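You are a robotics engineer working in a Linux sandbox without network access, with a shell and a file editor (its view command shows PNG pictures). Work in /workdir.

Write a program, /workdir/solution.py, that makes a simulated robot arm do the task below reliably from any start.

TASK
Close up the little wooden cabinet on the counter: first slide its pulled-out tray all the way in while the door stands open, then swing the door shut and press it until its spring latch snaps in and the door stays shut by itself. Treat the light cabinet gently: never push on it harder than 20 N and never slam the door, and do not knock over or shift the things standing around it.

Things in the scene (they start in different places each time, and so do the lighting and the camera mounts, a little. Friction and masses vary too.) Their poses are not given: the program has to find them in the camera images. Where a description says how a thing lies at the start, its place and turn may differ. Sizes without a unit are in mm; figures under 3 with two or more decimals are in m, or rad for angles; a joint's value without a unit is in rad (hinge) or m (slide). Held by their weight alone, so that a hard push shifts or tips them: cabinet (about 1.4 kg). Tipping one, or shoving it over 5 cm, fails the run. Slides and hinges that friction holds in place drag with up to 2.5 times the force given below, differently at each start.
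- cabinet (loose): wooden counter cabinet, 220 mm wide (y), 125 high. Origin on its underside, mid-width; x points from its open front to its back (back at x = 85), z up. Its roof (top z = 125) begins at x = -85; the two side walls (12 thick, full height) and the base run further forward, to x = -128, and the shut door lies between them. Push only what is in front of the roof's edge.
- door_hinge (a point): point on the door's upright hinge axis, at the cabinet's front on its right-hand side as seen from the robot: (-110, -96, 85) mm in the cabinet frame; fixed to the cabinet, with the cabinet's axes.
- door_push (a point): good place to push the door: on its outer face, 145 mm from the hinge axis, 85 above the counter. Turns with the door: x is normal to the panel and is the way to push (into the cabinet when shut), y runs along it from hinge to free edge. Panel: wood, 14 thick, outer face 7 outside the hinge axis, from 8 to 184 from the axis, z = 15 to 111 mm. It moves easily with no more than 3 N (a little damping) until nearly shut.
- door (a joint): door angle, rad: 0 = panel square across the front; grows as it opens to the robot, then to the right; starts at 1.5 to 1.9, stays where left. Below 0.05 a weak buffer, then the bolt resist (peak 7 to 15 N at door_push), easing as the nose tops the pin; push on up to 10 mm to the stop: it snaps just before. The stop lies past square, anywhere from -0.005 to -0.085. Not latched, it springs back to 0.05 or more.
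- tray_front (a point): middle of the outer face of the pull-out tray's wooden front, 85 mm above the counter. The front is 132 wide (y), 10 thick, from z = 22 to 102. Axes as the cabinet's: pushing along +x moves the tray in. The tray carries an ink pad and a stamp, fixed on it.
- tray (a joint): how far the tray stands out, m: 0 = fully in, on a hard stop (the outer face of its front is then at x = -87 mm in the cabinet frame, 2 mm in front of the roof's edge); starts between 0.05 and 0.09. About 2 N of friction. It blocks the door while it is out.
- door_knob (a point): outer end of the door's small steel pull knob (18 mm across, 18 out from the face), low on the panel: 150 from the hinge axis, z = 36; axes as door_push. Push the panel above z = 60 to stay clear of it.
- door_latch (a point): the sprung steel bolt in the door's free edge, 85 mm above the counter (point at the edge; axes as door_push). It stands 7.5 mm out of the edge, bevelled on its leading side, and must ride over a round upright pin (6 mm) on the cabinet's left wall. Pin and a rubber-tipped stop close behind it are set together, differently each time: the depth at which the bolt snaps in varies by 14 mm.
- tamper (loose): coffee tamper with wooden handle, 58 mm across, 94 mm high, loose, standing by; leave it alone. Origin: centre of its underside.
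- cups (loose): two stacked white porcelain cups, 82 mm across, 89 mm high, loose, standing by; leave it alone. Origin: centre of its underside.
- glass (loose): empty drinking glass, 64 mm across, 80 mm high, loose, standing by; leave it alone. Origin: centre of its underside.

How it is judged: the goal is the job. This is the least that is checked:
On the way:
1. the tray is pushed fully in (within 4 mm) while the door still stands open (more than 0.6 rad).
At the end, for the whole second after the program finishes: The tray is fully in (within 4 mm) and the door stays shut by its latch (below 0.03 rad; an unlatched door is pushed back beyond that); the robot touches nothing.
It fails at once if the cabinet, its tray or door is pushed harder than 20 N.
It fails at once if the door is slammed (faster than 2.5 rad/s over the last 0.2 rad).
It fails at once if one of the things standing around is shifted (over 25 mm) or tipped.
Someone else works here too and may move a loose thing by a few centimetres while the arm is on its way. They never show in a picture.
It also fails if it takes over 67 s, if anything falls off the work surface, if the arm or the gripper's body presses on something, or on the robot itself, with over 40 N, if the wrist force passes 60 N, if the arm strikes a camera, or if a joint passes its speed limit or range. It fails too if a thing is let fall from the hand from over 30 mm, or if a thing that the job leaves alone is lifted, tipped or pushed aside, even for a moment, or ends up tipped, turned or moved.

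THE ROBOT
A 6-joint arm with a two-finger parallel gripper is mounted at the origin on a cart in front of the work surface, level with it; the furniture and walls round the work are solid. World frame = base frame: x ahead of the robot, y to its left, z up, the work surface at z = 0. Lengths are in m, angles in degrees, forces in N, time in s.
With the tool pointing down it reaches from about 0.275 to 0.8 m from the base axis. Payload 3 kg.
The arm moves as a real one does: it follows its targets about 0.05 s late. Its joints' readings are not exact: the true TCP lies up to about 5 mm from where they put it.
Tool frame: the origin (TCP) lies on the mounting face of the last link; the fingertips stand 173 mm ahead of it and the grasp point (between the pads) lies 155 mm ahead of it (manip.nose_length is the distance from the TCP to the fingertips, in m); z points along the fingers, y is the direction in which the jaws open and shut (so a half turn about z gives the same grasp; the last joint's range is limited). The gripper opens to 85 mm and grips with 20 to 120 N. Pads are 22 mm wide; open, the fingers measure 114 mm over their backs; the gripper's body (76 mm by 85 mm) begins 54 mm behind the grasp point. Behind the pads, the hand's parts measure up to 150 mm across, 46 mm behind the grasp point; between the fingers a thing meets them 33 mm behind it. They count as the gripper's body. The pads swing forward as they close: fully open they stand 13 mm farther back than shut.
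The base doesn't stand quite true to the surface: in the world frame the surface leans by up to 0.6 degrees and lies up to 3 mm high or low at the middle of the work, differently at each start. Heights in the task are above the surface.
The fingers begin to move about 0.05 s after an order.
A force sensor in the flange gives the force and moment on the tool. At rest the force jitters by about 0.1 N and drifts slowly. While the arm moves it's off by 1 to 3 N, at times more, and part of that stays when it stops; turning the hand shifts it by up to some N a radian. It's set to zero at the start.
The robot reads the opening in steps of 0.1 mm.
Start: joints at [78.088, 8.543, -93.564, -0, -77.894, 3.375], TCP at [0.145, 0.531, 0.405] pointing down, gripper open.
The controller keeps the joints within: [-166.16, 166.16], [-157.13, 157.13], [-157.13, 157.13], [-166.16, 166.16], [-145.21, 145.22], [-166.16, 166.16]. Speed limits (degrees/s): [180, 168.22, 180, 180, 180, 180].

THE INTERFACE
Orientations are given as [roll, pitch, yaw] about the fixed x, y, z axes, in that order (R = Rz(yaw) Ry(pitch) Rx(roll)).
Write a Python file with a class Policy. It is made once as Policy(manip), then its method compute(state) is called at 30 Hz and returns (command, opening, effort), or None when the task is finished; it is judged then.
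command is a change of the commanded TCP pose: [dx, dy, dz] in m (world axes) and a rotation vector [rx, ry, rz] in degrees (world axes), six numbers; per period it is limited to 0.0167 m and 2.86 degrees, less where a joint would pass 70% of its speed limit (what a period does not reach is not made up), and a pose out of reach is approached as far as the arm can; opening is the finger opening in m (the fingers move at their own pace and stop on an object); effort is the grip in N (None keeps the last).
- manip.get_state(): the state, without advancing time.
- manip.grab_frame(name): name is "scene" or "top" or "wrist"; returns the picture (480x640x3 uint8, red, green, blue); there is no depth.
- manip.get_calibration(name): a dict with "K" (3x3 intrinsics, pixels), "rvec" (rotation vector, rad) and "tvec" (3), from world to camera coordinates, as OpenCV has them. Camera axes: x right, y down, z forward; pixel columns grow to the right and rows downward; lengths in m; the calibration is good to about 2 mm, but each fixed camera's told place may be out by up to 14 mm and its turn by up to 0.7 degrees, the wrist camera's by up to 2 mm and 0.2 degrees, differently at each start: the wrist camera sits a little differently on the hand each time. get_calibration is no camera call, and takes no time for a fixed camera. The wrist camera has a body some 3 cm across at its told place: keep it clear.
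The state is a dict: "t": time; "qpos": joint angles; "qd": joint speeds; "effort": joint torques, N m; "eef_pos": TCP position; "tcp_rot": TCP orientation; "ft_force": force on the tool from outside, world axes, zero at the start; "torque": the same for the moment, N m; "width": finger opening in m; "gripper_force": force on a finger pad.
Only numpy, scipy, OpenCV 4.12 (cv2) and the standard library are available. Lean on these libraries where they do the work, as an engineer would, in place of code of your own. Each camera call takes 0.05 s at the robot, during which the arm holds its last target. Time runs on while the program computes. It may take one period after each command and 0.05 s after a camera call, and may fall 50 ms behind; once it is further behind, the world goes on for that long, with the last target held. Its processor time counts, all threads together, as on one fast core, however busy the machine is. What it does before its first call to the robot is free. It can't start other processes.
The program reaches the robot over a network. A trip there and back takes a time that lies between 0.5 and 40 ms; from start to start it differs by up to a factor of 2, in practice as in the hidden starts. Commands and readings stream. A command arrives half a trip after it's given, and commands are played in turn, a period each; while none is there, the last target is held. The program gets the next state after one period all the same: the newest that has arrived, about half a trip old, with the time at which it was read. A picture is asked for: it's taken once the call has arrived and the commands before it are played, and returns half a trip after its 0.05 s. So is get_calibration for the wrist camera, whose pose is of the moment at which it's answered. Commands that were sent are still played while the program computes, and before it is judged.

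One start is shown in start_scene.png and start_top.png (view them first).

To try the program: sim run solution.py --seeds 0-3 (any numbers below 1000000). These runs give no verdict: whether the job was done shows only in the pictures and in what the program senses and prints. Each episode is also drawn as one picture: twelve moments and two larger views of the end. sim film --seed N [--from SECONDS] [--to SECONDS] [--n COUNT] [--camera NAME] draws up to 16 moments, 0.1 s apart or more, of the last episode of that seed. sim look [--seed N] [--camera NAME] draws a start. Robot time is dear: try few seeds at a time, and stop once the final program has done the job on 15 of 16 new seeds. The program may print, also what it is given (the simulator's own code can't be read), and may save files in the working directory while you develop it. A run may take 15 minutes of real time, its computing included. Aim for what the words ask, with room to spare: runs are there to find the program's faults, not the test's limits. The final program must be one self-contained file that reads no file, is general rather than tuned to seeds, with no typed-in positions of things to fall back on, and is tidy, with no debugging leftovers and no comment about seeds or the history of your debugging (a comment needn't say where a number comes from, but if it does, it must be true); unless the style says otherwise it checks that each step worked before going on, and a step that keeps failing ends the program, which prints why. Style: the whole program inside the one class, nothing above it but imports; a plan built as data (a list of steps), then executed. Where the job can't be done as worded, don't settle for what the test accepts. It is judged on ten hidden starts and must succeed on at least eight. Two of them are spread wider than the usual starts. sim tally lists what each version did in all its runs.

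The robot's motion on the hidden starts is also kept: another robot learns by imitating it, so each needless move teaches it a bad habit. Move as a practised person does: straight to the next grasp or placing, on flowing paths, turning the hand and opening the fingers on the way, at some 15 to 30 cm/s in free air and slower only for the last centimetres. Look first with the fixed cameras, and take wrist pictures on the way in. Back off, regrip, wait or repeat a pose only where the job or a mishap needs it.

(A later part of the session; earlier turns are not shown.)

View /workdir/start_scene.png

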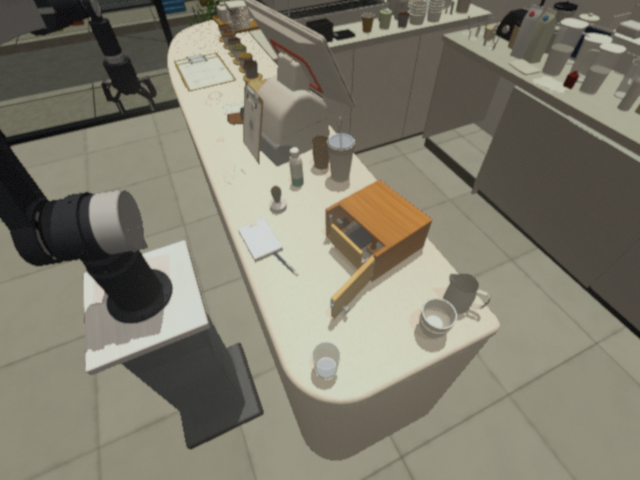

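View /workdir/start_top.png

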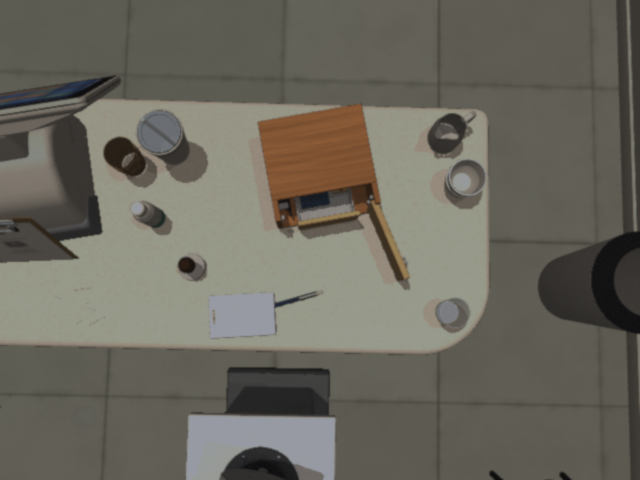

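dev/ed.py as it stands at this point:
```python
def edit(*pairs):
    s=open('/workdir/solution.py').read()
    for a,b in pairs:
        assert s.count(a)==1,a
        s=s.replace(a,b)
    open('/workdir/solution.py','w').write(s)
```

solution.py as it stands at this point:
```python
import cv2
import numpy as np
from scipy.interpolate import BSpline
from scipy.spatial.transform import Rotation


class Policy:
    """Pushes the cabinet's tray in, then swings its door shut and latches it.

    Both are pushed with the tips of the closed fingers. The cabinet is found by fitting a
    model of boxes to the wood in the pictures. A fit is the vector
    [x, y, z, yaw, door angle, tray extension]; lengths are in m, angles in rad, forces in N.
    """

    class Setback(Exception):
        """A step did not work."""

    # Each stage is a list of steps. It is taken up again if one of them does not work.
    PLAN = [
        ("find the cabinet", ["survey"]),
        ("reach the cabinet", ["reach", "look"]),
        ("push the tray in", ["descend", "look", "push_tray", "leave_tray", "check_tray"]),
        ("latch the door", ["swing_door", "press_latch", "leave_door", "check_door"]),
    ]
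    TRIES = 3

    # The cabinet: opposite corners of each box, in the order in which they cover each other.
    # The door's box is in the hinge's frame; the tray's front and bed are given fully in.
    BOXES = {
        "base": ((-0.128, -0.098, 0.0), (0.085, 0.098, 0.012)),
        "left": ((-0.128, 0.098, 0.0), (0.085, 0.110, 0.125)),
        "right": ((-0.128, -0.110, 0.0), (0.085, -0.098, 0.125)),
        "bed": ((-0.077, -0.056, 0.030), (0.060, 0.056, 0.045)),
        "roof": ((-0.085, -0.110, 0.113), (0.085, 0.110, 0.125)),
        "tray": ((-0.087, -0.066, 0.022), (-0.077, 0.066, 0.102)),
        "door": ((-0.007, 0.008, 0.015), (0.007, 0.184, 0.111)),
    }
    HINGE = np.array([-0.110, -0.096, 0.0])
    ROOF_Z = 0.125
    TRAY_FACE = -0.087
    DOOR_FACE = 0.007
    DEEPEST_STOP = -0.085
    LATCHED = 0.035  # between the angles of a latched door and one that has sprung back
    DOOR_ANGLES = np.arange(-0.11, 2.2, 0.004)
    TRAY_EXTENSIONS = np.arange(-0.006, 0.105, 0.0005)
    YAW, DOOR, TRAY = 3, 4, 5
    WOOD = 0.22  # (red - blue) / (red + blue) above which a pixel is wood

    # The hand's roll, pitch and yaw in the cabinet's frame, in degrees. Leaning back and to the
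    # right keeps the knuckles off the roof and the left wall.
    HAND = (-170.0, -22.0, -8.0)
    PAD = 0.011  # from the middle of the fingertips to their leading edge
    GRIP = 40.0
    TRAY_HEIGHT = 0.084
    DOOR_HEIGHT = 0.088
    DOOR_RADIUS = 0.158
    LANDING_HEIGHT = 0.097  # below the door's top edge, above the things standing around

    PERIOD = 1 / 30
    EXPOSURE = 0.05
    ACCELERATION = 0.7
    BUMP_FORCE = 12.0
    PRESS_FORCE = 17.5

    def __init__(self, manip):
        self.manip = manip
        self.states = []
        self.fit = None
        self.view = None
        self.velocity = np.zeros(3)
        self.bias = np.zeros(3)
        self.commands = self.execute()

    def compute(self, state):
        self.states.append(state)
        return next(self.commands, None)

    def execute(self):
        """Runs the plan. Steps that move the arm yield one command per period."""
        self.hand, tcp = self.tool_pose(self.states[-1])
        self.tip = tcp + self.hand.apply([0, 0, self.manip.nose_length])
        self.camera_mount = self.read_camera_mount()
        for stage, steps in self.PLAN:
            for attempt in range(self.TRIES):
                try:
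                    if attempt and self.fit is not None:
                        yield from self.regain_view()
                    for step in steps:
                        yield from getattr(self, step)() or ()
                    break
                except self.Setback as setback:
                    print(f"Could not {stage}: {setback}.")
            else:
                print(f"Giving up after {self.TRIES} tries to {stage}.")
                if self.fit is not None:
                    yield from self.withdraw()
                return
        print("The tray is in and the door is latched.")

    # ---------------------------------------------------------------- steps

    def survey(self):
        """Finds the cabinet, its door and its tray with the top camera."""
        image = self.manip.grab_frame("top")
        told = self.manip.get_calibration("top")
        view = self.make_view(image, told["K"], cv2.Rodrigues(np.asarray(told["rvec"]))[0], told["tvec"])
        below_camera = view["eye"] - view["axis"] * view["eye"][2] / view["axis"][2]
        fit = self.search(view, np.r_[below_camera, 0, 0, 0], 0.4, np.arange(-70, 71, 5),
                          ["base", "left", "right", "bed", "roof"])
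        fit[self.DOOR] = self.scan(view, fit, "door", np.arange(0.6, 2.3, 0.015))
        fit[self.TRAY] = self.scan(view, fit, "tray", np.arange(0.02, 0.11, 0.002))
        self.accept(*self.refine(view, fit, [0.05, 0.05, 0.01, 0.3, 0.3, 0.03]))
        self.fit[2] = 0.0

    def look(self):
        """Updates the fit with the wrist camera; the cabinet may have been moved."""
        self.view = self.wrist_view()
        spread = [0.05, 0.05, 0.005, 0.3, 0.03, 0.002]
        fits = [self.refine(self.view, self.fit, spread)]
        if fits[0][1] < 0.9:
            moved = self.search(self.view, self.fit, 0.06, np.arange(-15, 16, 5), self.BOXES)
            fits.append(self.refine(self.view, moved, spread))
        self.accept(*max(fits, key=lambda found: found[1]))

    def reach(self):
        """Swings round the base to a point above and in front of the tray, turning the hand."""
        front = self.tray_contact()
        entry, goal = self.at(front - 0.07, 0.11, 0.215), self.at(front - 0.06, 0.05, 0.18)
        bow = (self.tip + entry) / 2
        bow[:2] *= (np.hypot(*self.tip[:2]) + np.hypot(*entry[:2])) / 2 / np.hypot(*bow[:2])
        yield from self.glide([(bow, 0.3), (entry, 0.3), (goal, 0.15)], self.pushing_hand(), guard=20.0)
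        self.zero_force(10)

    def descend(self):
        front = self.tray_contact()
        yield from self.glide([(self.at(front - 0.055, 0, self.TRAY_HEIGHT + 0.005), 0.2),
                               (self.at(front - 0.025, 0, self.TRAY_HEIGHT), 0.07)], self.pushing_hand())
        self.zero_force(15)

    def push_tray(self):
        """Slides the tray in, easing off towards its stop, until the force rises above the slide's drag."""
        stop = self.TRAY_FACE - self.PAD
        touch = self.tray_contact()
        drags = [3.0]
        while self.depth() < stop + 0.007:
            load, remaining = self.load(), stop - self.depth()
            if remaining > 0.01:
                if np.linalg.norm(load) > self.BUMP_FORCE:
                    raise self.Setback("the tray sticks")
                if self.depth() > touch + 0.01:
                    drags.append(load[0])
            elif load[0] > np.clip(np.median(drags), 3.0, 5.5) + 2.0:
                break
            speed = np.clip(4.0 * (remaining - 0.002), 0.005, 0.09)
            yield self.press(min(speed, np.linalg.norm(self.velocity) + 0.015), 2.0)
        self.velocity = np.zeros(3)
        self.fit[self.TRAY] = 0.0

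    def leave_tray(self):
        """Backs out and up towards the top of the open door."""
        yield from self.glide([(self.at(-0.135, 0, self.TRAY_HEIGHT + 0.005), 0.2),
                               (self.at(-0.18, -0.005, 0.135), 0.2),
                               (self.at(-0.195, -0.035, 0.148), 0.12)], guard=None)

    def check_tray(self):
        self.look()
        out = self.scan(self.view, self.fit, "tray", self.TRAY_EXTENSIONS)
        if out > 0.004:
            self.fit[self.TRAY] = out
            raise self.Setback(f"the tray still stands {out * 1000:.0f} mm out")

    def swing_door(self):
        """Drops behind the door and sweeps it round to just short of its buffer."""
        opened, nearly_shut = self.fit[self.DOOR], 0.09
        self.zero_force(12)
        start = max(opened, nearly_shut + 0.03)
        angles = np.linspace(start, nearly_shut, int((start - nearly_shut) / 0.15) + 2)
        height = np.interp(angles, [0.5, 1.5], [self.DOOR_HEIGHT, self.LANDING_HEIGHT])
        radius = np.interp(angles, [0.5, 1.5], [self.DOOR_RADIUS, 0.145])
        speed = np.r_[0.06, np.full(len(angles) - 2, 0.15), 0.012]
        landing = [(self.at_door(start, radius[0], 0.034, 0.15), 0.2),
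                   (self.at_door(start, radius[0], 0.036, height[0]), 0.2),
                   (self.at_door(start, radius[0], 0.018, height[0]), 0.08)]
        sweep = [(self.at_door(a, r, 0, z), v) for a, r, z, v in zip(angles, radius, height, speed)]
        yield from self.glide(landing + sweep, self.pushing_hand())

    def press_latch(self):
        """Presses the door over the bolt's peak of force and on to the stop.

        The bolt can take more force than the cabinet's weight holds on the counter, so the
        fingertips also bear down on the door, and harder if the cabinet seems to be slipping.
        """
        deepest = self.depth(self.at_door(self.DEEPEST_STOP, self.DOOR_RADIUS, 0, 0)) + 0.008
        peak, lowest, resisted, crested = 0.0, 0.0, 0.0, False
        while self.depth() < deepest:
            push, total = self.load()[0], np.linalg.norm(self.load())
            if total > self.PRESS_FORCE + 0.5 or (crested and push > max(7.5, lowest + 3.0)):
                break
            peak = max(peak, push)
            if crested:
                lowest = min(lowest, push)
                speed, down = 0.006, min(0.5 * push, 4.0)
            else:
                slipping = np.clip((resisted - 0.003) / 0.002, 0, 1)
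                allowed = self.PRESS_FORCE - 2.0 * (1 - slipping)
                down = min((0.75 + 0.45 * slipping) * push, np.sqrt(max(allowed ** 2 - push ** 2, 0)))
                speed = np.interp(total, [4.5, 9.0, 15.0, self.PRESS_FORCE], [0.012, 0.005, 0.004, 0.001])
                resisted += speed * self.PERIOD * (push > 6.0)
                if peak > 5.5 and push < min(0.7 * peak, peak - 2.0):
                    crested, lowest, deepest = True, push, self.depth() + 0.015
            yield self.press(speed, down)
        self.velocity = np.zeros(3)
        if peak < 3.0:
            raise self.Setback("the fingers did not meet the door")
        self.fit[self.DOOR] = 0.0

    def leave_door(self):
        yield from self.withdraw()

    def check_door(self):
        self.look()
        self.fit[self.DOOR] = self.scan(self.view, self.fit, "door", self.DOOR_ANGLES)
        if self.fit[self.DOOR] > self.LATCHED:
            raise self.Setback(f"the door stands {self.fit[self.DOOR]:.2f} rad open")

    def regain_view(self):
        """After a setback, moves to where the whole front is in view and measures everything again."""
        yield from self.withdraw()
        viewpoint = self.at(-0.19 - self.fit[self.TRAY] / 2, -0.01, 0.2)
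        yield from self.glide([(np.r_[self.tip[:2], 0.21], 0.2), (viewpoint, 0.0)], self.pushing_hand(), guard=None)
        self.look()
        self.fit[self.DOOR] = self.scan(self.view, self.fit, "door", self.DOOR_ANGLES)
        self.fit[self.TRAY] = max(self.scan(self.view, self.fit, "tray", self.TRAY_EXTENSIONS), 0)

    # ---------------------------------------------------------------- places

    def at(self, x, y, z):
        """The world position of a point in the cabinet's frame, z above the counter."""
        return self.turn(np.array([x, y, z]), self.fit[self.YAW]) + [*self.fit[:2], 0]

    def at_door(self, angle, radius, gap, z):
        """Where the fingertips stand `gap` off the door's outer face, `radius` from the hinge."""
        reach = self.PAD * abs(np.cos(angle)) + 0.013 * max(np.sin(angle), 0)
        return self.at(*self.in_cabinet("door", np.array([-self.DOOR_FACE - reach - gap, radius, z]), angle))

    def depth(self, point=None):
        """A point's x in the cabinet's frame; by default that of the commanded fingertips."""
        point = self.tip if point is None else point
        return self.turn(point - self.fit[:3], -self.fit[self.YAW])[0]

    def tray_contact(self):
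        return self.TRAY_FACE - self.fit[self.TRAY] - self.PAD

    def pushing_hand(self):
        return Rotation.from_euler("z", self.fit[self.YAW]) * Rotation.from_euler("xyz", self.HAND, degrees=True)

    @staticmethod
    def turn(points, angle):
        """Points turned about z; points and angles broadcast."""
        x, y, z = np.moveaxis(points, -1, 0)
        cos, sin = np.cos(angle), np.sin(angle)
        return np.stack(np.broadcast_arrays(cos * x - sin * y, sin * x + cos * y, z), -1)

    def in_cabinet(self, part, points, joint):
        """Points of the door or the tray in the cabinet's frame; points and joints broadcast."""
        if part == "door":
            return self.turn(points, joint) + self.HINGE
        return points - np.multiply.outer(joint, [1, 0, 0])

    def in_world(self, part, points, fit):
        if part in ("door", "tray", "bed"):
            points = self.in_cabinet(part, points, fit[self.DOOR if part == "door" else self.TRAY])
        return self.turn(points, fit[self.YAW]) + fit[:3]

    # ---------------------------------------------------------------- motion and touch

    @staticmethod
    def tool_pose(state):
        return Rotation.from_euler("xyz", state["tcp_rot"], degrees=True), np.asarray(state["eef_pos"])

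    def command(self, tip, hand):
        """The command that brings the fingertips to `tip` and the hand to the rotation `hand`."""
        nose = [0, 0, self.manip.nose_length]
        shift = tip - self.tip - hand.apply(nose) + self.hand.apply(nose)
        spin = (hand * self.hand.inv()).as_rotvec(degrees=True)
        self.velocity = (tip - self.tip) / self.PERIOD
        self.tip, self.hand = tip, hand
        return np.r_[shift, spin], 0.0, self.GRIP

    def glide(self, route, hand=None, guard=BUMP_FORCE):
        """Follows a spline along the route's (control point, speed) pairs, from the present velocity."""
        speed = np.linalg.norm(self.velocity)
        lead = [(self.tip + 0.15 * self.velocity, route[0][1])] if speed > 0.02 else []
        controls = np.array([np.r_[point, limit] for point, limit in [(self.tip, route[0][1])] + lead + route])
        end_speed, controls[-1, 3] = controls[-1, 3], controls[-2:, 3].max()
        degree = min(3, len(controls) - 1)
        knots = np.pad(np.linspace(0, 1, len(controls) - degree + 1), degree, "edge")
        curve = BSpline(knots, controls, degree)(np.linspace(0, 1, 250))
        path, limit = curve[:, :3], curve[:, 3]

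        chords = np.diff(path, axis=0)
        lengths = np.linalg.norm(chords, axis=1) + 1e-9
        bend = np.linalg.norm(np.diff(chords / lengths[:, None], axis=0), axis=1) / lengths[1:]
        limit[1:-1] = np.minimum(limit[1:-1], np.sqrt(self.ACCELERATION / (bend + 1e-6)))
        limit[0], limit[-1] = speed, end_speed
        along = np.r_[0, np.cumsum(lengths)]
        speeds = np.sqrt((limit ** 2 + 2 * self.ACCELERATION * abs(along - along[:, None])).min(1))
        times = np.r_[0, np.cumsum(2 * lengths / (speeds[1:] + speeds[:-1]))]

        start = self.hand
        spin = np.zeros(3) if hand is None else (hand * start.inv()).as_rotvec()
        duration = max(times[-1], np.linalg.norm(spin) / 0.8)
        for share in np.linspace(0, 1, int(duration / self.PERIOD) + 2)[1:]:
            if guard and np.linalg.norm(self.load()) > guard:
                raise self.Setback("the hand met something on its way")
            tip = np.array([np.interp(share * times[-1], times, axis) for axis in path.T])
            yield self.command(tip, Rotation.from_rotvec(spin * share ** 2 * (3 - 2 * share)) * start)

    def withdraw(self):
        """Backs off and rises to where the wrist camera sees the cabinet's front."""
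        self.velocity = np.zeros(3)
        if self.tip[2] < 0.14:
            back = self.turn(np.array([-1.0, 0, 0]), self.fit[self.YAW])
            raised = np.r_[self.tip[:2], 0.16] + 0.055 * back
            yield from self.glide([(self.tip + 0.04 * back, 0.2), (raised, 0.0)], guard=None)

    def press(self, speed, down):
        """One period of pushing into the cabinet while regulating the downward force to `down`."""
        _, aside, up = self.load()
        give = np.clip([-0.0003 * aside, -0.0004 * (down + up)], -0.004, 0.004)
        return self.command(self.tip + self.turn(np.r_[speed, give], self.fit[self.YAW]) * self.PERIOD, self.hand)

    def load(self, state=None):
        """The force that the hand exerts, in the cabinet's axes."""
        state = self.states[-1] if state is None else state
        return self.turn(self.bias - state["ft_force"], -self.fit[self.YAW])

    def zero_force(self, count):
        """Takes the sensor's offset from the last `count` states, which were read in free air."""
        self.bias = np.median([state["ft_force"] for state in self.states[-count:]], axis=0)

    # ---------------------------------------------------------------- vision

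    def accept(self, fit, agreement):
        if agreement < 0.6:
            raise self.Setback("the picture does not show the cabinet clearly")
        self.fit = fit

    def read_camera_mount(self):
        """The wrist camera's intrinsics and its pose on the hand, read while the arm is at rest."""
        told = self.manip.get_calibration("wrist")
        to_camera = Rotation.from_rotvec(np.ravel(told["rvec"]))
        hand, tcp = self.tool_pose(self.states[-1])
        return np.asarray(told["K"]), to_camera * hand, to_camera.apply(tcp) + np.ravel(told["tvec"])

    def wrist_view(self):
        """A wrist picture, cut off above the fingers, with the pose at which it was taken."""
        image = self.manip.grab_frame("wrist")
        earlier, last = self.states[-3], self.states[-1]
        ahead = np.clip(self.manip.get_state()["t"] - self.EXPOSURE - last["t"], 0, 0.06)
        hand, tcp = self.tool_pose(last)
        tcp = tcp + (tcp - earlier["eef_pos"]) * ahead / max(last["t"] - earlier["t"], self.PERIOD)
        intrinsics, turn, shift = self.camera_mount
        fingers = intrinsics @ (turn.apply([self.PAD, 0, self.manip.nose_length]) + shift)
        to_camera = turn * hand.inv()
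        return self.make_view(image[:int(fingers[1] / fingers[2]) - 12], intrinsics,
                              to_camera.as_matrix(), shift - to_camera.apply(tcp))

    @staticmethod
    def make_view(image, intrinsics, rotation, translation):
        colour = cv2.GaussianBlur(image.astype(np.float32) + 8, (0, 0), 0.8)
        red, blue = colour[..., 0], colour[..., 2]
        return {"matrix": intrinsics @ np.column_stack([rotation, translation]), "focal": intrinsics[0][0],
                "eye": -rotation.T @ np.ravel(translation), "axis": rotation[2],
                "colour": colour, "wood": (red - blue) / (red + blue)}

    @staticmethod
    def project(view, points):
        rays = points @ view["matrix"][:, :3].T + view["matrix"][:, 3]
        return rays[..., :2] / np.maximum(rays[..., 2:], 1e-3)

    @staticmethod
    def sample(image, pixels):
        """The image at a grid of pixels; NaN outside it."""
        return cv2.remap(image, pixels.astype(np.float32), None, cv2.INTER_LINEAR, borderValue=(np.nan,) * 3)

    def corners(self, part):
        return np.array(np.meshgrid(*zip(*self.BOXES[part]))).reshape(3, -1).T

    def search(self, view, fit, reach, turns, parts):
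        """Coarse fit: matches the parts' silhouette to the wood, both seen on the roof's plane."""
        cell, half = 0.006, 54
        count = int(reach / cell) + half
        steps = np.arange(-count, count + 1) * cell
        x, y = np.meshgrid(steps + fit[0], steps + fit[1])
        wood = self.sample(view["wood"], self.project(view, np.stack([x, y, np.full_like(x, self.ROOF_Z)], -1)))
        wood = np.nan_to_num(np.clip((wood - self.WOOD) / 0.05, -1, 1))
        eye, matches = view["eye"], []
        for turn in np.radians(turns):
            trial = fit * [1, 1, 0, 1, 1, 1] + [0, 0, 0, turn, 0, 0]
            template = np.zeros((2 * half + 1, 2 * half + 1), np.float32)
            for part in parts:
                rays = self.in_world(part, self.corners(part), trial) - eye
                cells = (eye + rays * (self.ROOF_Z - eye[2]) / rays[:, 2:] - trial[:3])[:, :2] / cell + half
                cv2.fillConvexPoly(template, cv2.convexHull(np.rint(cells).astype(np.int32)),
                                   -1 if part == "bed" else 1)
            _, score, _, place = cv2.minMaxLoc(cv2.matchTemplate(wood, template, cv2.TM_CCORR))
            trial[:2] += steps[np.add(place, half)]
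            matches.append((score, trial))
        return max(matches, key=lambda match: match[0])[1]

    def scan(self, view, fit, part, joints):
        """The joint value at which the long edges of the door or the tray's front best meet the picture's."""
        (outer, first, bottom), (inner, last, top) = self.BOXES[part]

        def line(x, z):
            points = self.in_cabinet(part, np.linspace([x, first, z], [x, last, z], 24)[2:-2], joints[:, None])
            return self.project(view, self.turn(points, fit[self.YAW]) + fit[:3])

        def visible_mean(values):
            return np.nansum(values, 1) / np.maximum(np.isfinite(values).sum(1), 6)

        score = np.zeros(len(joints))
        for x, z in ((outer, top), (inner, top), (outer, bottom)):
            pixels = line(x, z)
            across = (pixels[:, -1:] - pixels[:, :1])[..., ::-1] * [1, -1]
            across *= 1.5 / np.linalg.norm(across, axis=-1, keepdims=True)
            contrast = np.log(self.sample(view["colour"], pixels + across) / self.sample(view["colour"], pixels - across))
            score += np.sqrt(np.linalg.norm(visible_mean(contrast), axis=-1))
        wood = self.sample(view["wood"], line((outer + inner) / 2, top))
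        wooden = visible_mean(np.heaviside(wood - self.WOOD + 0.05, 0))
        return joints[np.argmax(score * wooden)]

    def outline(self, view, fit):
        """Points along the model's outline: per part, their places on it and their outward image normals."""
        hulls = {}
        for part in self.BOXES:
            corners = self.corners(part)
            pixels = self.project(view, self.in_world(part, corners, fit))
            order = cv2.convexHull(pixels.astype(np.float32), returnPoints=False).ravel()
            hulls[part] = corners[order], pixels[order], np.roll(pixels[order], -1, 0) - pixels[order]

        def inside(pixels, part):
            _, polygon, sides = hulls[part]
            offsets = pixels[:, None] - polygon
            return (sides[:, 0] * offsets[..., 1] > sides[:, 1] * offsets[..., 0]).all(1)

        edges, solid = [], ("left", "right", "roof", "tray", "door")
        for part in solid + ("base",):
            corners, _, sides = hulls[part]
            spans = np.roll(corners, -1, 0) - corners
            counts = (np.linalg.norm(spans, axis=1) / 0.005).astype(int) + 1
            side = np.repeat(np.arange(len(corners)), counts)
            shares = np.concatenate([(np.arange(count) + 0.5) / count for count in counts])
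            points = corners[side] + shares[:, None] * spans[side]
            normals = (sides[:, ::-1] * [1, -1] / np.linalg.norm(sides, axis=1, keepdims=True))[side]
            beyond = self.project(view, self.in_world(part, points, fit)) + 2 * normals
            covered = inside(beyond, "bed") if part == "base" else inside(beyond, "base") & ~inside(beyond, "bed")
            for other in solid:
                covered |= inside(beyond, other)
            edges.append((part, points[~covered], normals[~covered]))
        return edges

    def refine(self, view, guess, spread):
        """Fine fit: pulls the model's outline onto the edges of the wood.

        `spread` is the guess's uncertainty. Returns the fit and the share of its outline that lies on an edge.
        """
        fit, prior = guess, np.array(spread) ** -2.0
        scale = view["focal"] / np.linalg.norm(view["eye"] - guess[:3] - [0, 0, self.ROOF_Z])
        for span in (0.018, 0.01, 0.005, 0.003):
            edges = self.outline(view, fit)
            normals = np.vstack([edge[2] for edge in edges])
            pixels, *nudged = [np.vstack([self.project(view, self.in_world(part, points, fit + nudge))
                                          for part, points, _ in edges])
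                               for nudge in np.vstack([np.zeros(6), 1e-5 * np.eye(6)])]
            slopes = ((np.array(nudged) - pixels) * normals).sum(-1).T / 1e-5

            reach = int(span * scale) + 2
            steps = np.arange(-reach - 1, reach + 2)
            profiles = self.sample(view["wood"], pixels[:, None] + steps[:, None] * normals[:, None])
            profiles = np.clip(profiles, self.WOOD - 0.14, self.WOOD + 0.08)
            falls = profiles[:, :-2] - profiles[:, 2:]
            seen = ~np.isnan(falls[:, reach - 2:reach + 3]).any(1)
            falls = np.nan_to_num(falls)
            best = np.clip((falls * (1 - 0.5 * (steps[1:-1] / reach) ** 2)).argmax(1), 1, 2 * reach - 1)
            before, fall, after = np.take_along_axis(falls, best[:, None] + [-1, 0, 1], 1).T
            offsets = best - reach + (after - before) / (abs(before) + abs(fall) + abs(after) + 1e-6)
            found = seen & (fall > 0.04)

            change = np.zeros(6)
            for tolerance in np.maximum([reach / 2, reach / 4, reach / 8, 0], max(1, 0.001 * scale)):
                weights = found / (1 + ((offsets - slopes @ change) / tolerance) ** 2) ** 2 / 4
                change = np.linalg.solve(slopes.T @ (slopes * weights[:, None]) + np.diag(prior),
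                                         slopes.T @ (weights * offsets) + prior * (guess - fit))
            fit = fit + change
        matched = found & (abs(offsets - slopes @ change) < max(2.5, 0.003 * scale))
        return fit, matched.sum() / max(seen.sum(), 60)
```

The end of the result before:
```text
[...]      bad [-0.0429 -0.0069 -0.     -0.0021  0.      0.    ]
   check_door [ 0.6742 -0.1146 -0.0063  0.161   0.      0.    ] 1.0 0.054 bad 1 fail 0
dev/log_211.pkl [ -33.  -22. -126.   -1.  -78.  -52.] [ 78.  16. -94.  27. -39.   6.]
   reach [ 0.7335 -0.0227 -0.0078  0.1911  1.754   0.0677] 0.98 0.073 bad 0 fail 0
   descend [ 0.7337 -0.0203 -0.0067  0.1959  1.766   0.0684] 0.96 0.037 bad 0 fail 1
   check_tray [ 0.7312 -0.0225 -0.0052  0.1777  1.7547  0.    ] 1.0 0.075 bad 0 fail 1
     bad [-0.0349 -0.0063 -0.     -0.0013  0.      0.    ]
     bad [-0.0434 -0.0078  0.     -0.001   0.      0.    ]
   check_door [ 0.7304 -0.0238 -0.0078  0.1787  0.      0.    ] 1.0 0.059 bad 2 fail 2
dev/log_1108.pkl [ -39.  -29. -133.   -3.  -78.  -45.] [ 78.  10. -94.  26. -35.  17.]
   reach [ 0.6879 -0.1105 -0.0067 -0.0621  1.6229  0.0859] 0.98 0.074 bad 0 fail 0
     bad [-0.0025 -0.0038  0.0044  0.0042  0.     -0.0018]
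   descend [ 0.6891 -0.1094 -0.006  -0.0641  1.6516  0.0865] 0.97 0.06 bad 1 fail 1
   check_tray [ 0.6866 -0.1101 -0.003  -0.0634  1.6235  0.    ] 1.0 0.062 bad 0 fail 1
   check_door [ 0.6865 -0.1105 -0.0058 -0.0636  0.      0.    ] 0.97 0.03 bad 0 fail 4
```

```bash
cd /workdir/dev; python3 - <<'E'
from ed import edit
edit(('''    def leave_door(self):
        yield from self.withdraw()
''','''    def leave_door(self):
        """Backs off and rises to where the wrist camera sees the whole door."""
        yield from self.glide([(self.tip + self.backwards(0.04), 0.2), (self.at(-0.19, 0.02, 0.17), 0.0)], guard=None)
'''),
('''        """Backs off and rises to where the wrist camera sees the cabinet's front."""
''','''        """Backs off and rises clear of the cabinet."""
'''),
('''            back = self.turn(np.array([-1.0, 0, 0]), self.fit[self.YAW])
            raised = np.r_[self.tip[:2], 0.16] + 0.055 * back
            yield from self.glide([(self.tip + 0.04 * back, 0.2), (raised, 0.0)], guard=None)
''','''            raised = np.r_[self.tip[:2], 0.16] + self.backwards(0.04)
            yield from self.glide([(self.tip + self.backwards(0.03) + [0, 0, 0.01], 0.2), (raised, 0.0)], guard=None)
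'''),
('''    def tray_contact(self):''','''    def backwards(self, distance):
        return self.turn(np.array([-distance, 0, 0]), self.fit[self.YAW])

    def tray_contact(self):'''))
E
cd ..; python3 dev/mk.py; sim run dev/logged.py --seeds 7-10;python3 dev/plot.py $(ls -tr dev/log_*.pkl | tail -4)
```

View /workdir/dev/t.png

```text
seed 7: ran (14.37 s)
  peaks (forces smoothed over 0.04 s; joint_speed as a share of its limit): {'wrist_N': 16.74, 'joint_speed': 0.27}
  printed:
     0.00 survey [ 0.694  -0.1108 -0.0157 -0.0551  1.6322  0.0829] 480 489
     2.61 reach [ 0.6879 -0.1105 -0.0067 -0.0618  1.623   0.0859] 225 228
     3.40 descend [ 0.689  -0.1095 -0.0061 -0.0647  1.6522  0.0864] 155 158
     6.37 check_tray [ 0.6864 -0.1101 -0.0035 -0.0642  1.6296  0.    ] 173 173
       scan tray 0.002
    13.00 check_door [ 0.687  -0.1102 -0.0053 -0.0623  0.      0.    ] 180 184
       scan door 0.014
    The tray is in and the door is latched.
    /workdir/dev/log_1108.pkl
    tray 7.6; leave_tray 9.0; swing_door 4.9; latch 16.3; back 11.7; 
seed 8: ran (14.77 s, 0.07 s of it while the program computed)
  peaks (forces smoothed over 0.04 s; joint_speed as a share of its limit): {'wrist_N': 15.09, 'joint_speed': 0.26}
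  printed:
     0.00 survey [ 0.6978 -0.0551 -0.0074 -0.005   1.8567  0.0643] 464 470
     2.58 reach [ 0.6951 -0.0484 -0.0094 -0.0039  1.868   0.0667] 216 218
     3.33 descend [ 0.6973 -0.0456 -0.0079  0.0047  1.8609  0.0687] 142 145
     5.92 check_tray [ 0.694  -0.0472 -0.007  -0.0116  1.8606  0.    ] 173 173
       scan tray 0.001
    13.42 check_door [ 0.6938 -0.0475 -0.0083 -0.0089  0.      0.    ] 188 190
       scan door -0.022
    The tray is in and the door is latched.
    /workdir/dev/log_551.pkl
    tray 5.1; leave_tray 7.8; swing_door 4.9; latch 15.0; back 12.1; 
seed 9: ran (15.68 s, 0.05 s of it while the program computed)
  peaks (forces smoothed over 0.04 s; joint_speed as a share of its limit): {'wrist_N': 15.18, 'joint_speed': 0.27}
  printed:
     0.00 survey [ 0.7197 -0.0694 -0.0178  0.1276  1.7942  0.0862] 474 478
     2.63 reach [ 0.7053 -0.0758 -0.0096  0.1318  1.8071  0.0791] 125 207
     2.63 reach [ 0.7048 -0.0756 -0.0096  0.136   1.8022  0.0899] 211 226
     3.48 descend [ 0.7037 -0.0742 -0.0085  0.1291  1.8277  0.0886] 164 167
     6.47 check_tray [ 0.7024 -0.0749 -0.0073  0.1277  1.7981  0.    ] 173 173
       scan tray 0.001
    14.32 check_door [ 0.7022 -0.0751 -0.0085  0.1298  0.      0.    ] 188 188
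       scan door -0.05
    The tray is in and the door is latched.
    /workdir/dev/log_694.pkl
    tray 5.0; leave_tray 9.5; swing_door 5.5; latch 15.9; back 11.5; 
seed 10: ran (15.71 s, 0.06 s of it while the program computed)
  peaks (forces smoothed over 0.04 s; joint_speed as a share of its limit): {'wrist_N': 15.49, 'joint_speed': 0.24}
  printed:
     0.00 survey [ 0.6966 -0.1645 -0.0152 -0.1713  1.7111  0.0555] 467 471
     2.83 reach [ 0.6948 -0.1687 -0.0095 -0.1669  1.7289  0.0562] 210 217
     3.62 descend [ 0.6956 -0.1668 -0.0083 -0.173   1.7588  0.0562] 136 151
     6.59 check_tray [ 0.6944 -0.1662 -0.007  -0.1722  1.724   0.    ] 171 171
       scan tray 0.0005
    14.35 check_door [ 0.6942 -0.1665 -0.0084 -0.1682  0.      0.    ] 193 193
       scan door -0.046
    The tray is in and the door is latched.
    /workdir/dev/log_1645.pkl
    tray 5.7; leave_tray 8.4; swing_door 4.8; latch 16.0; back 11.4; 
seed 7 drawn, picture: /workdir/pics/film_15_7.png
seed 8 drawn, picture: /workdir/pics/film_15_8.png
seed 9 drawn, picture: /workdir/pics/film_15_9.png
seed 10 drawn, picture: /workdir/pics/film_15_10.png
4 run
```

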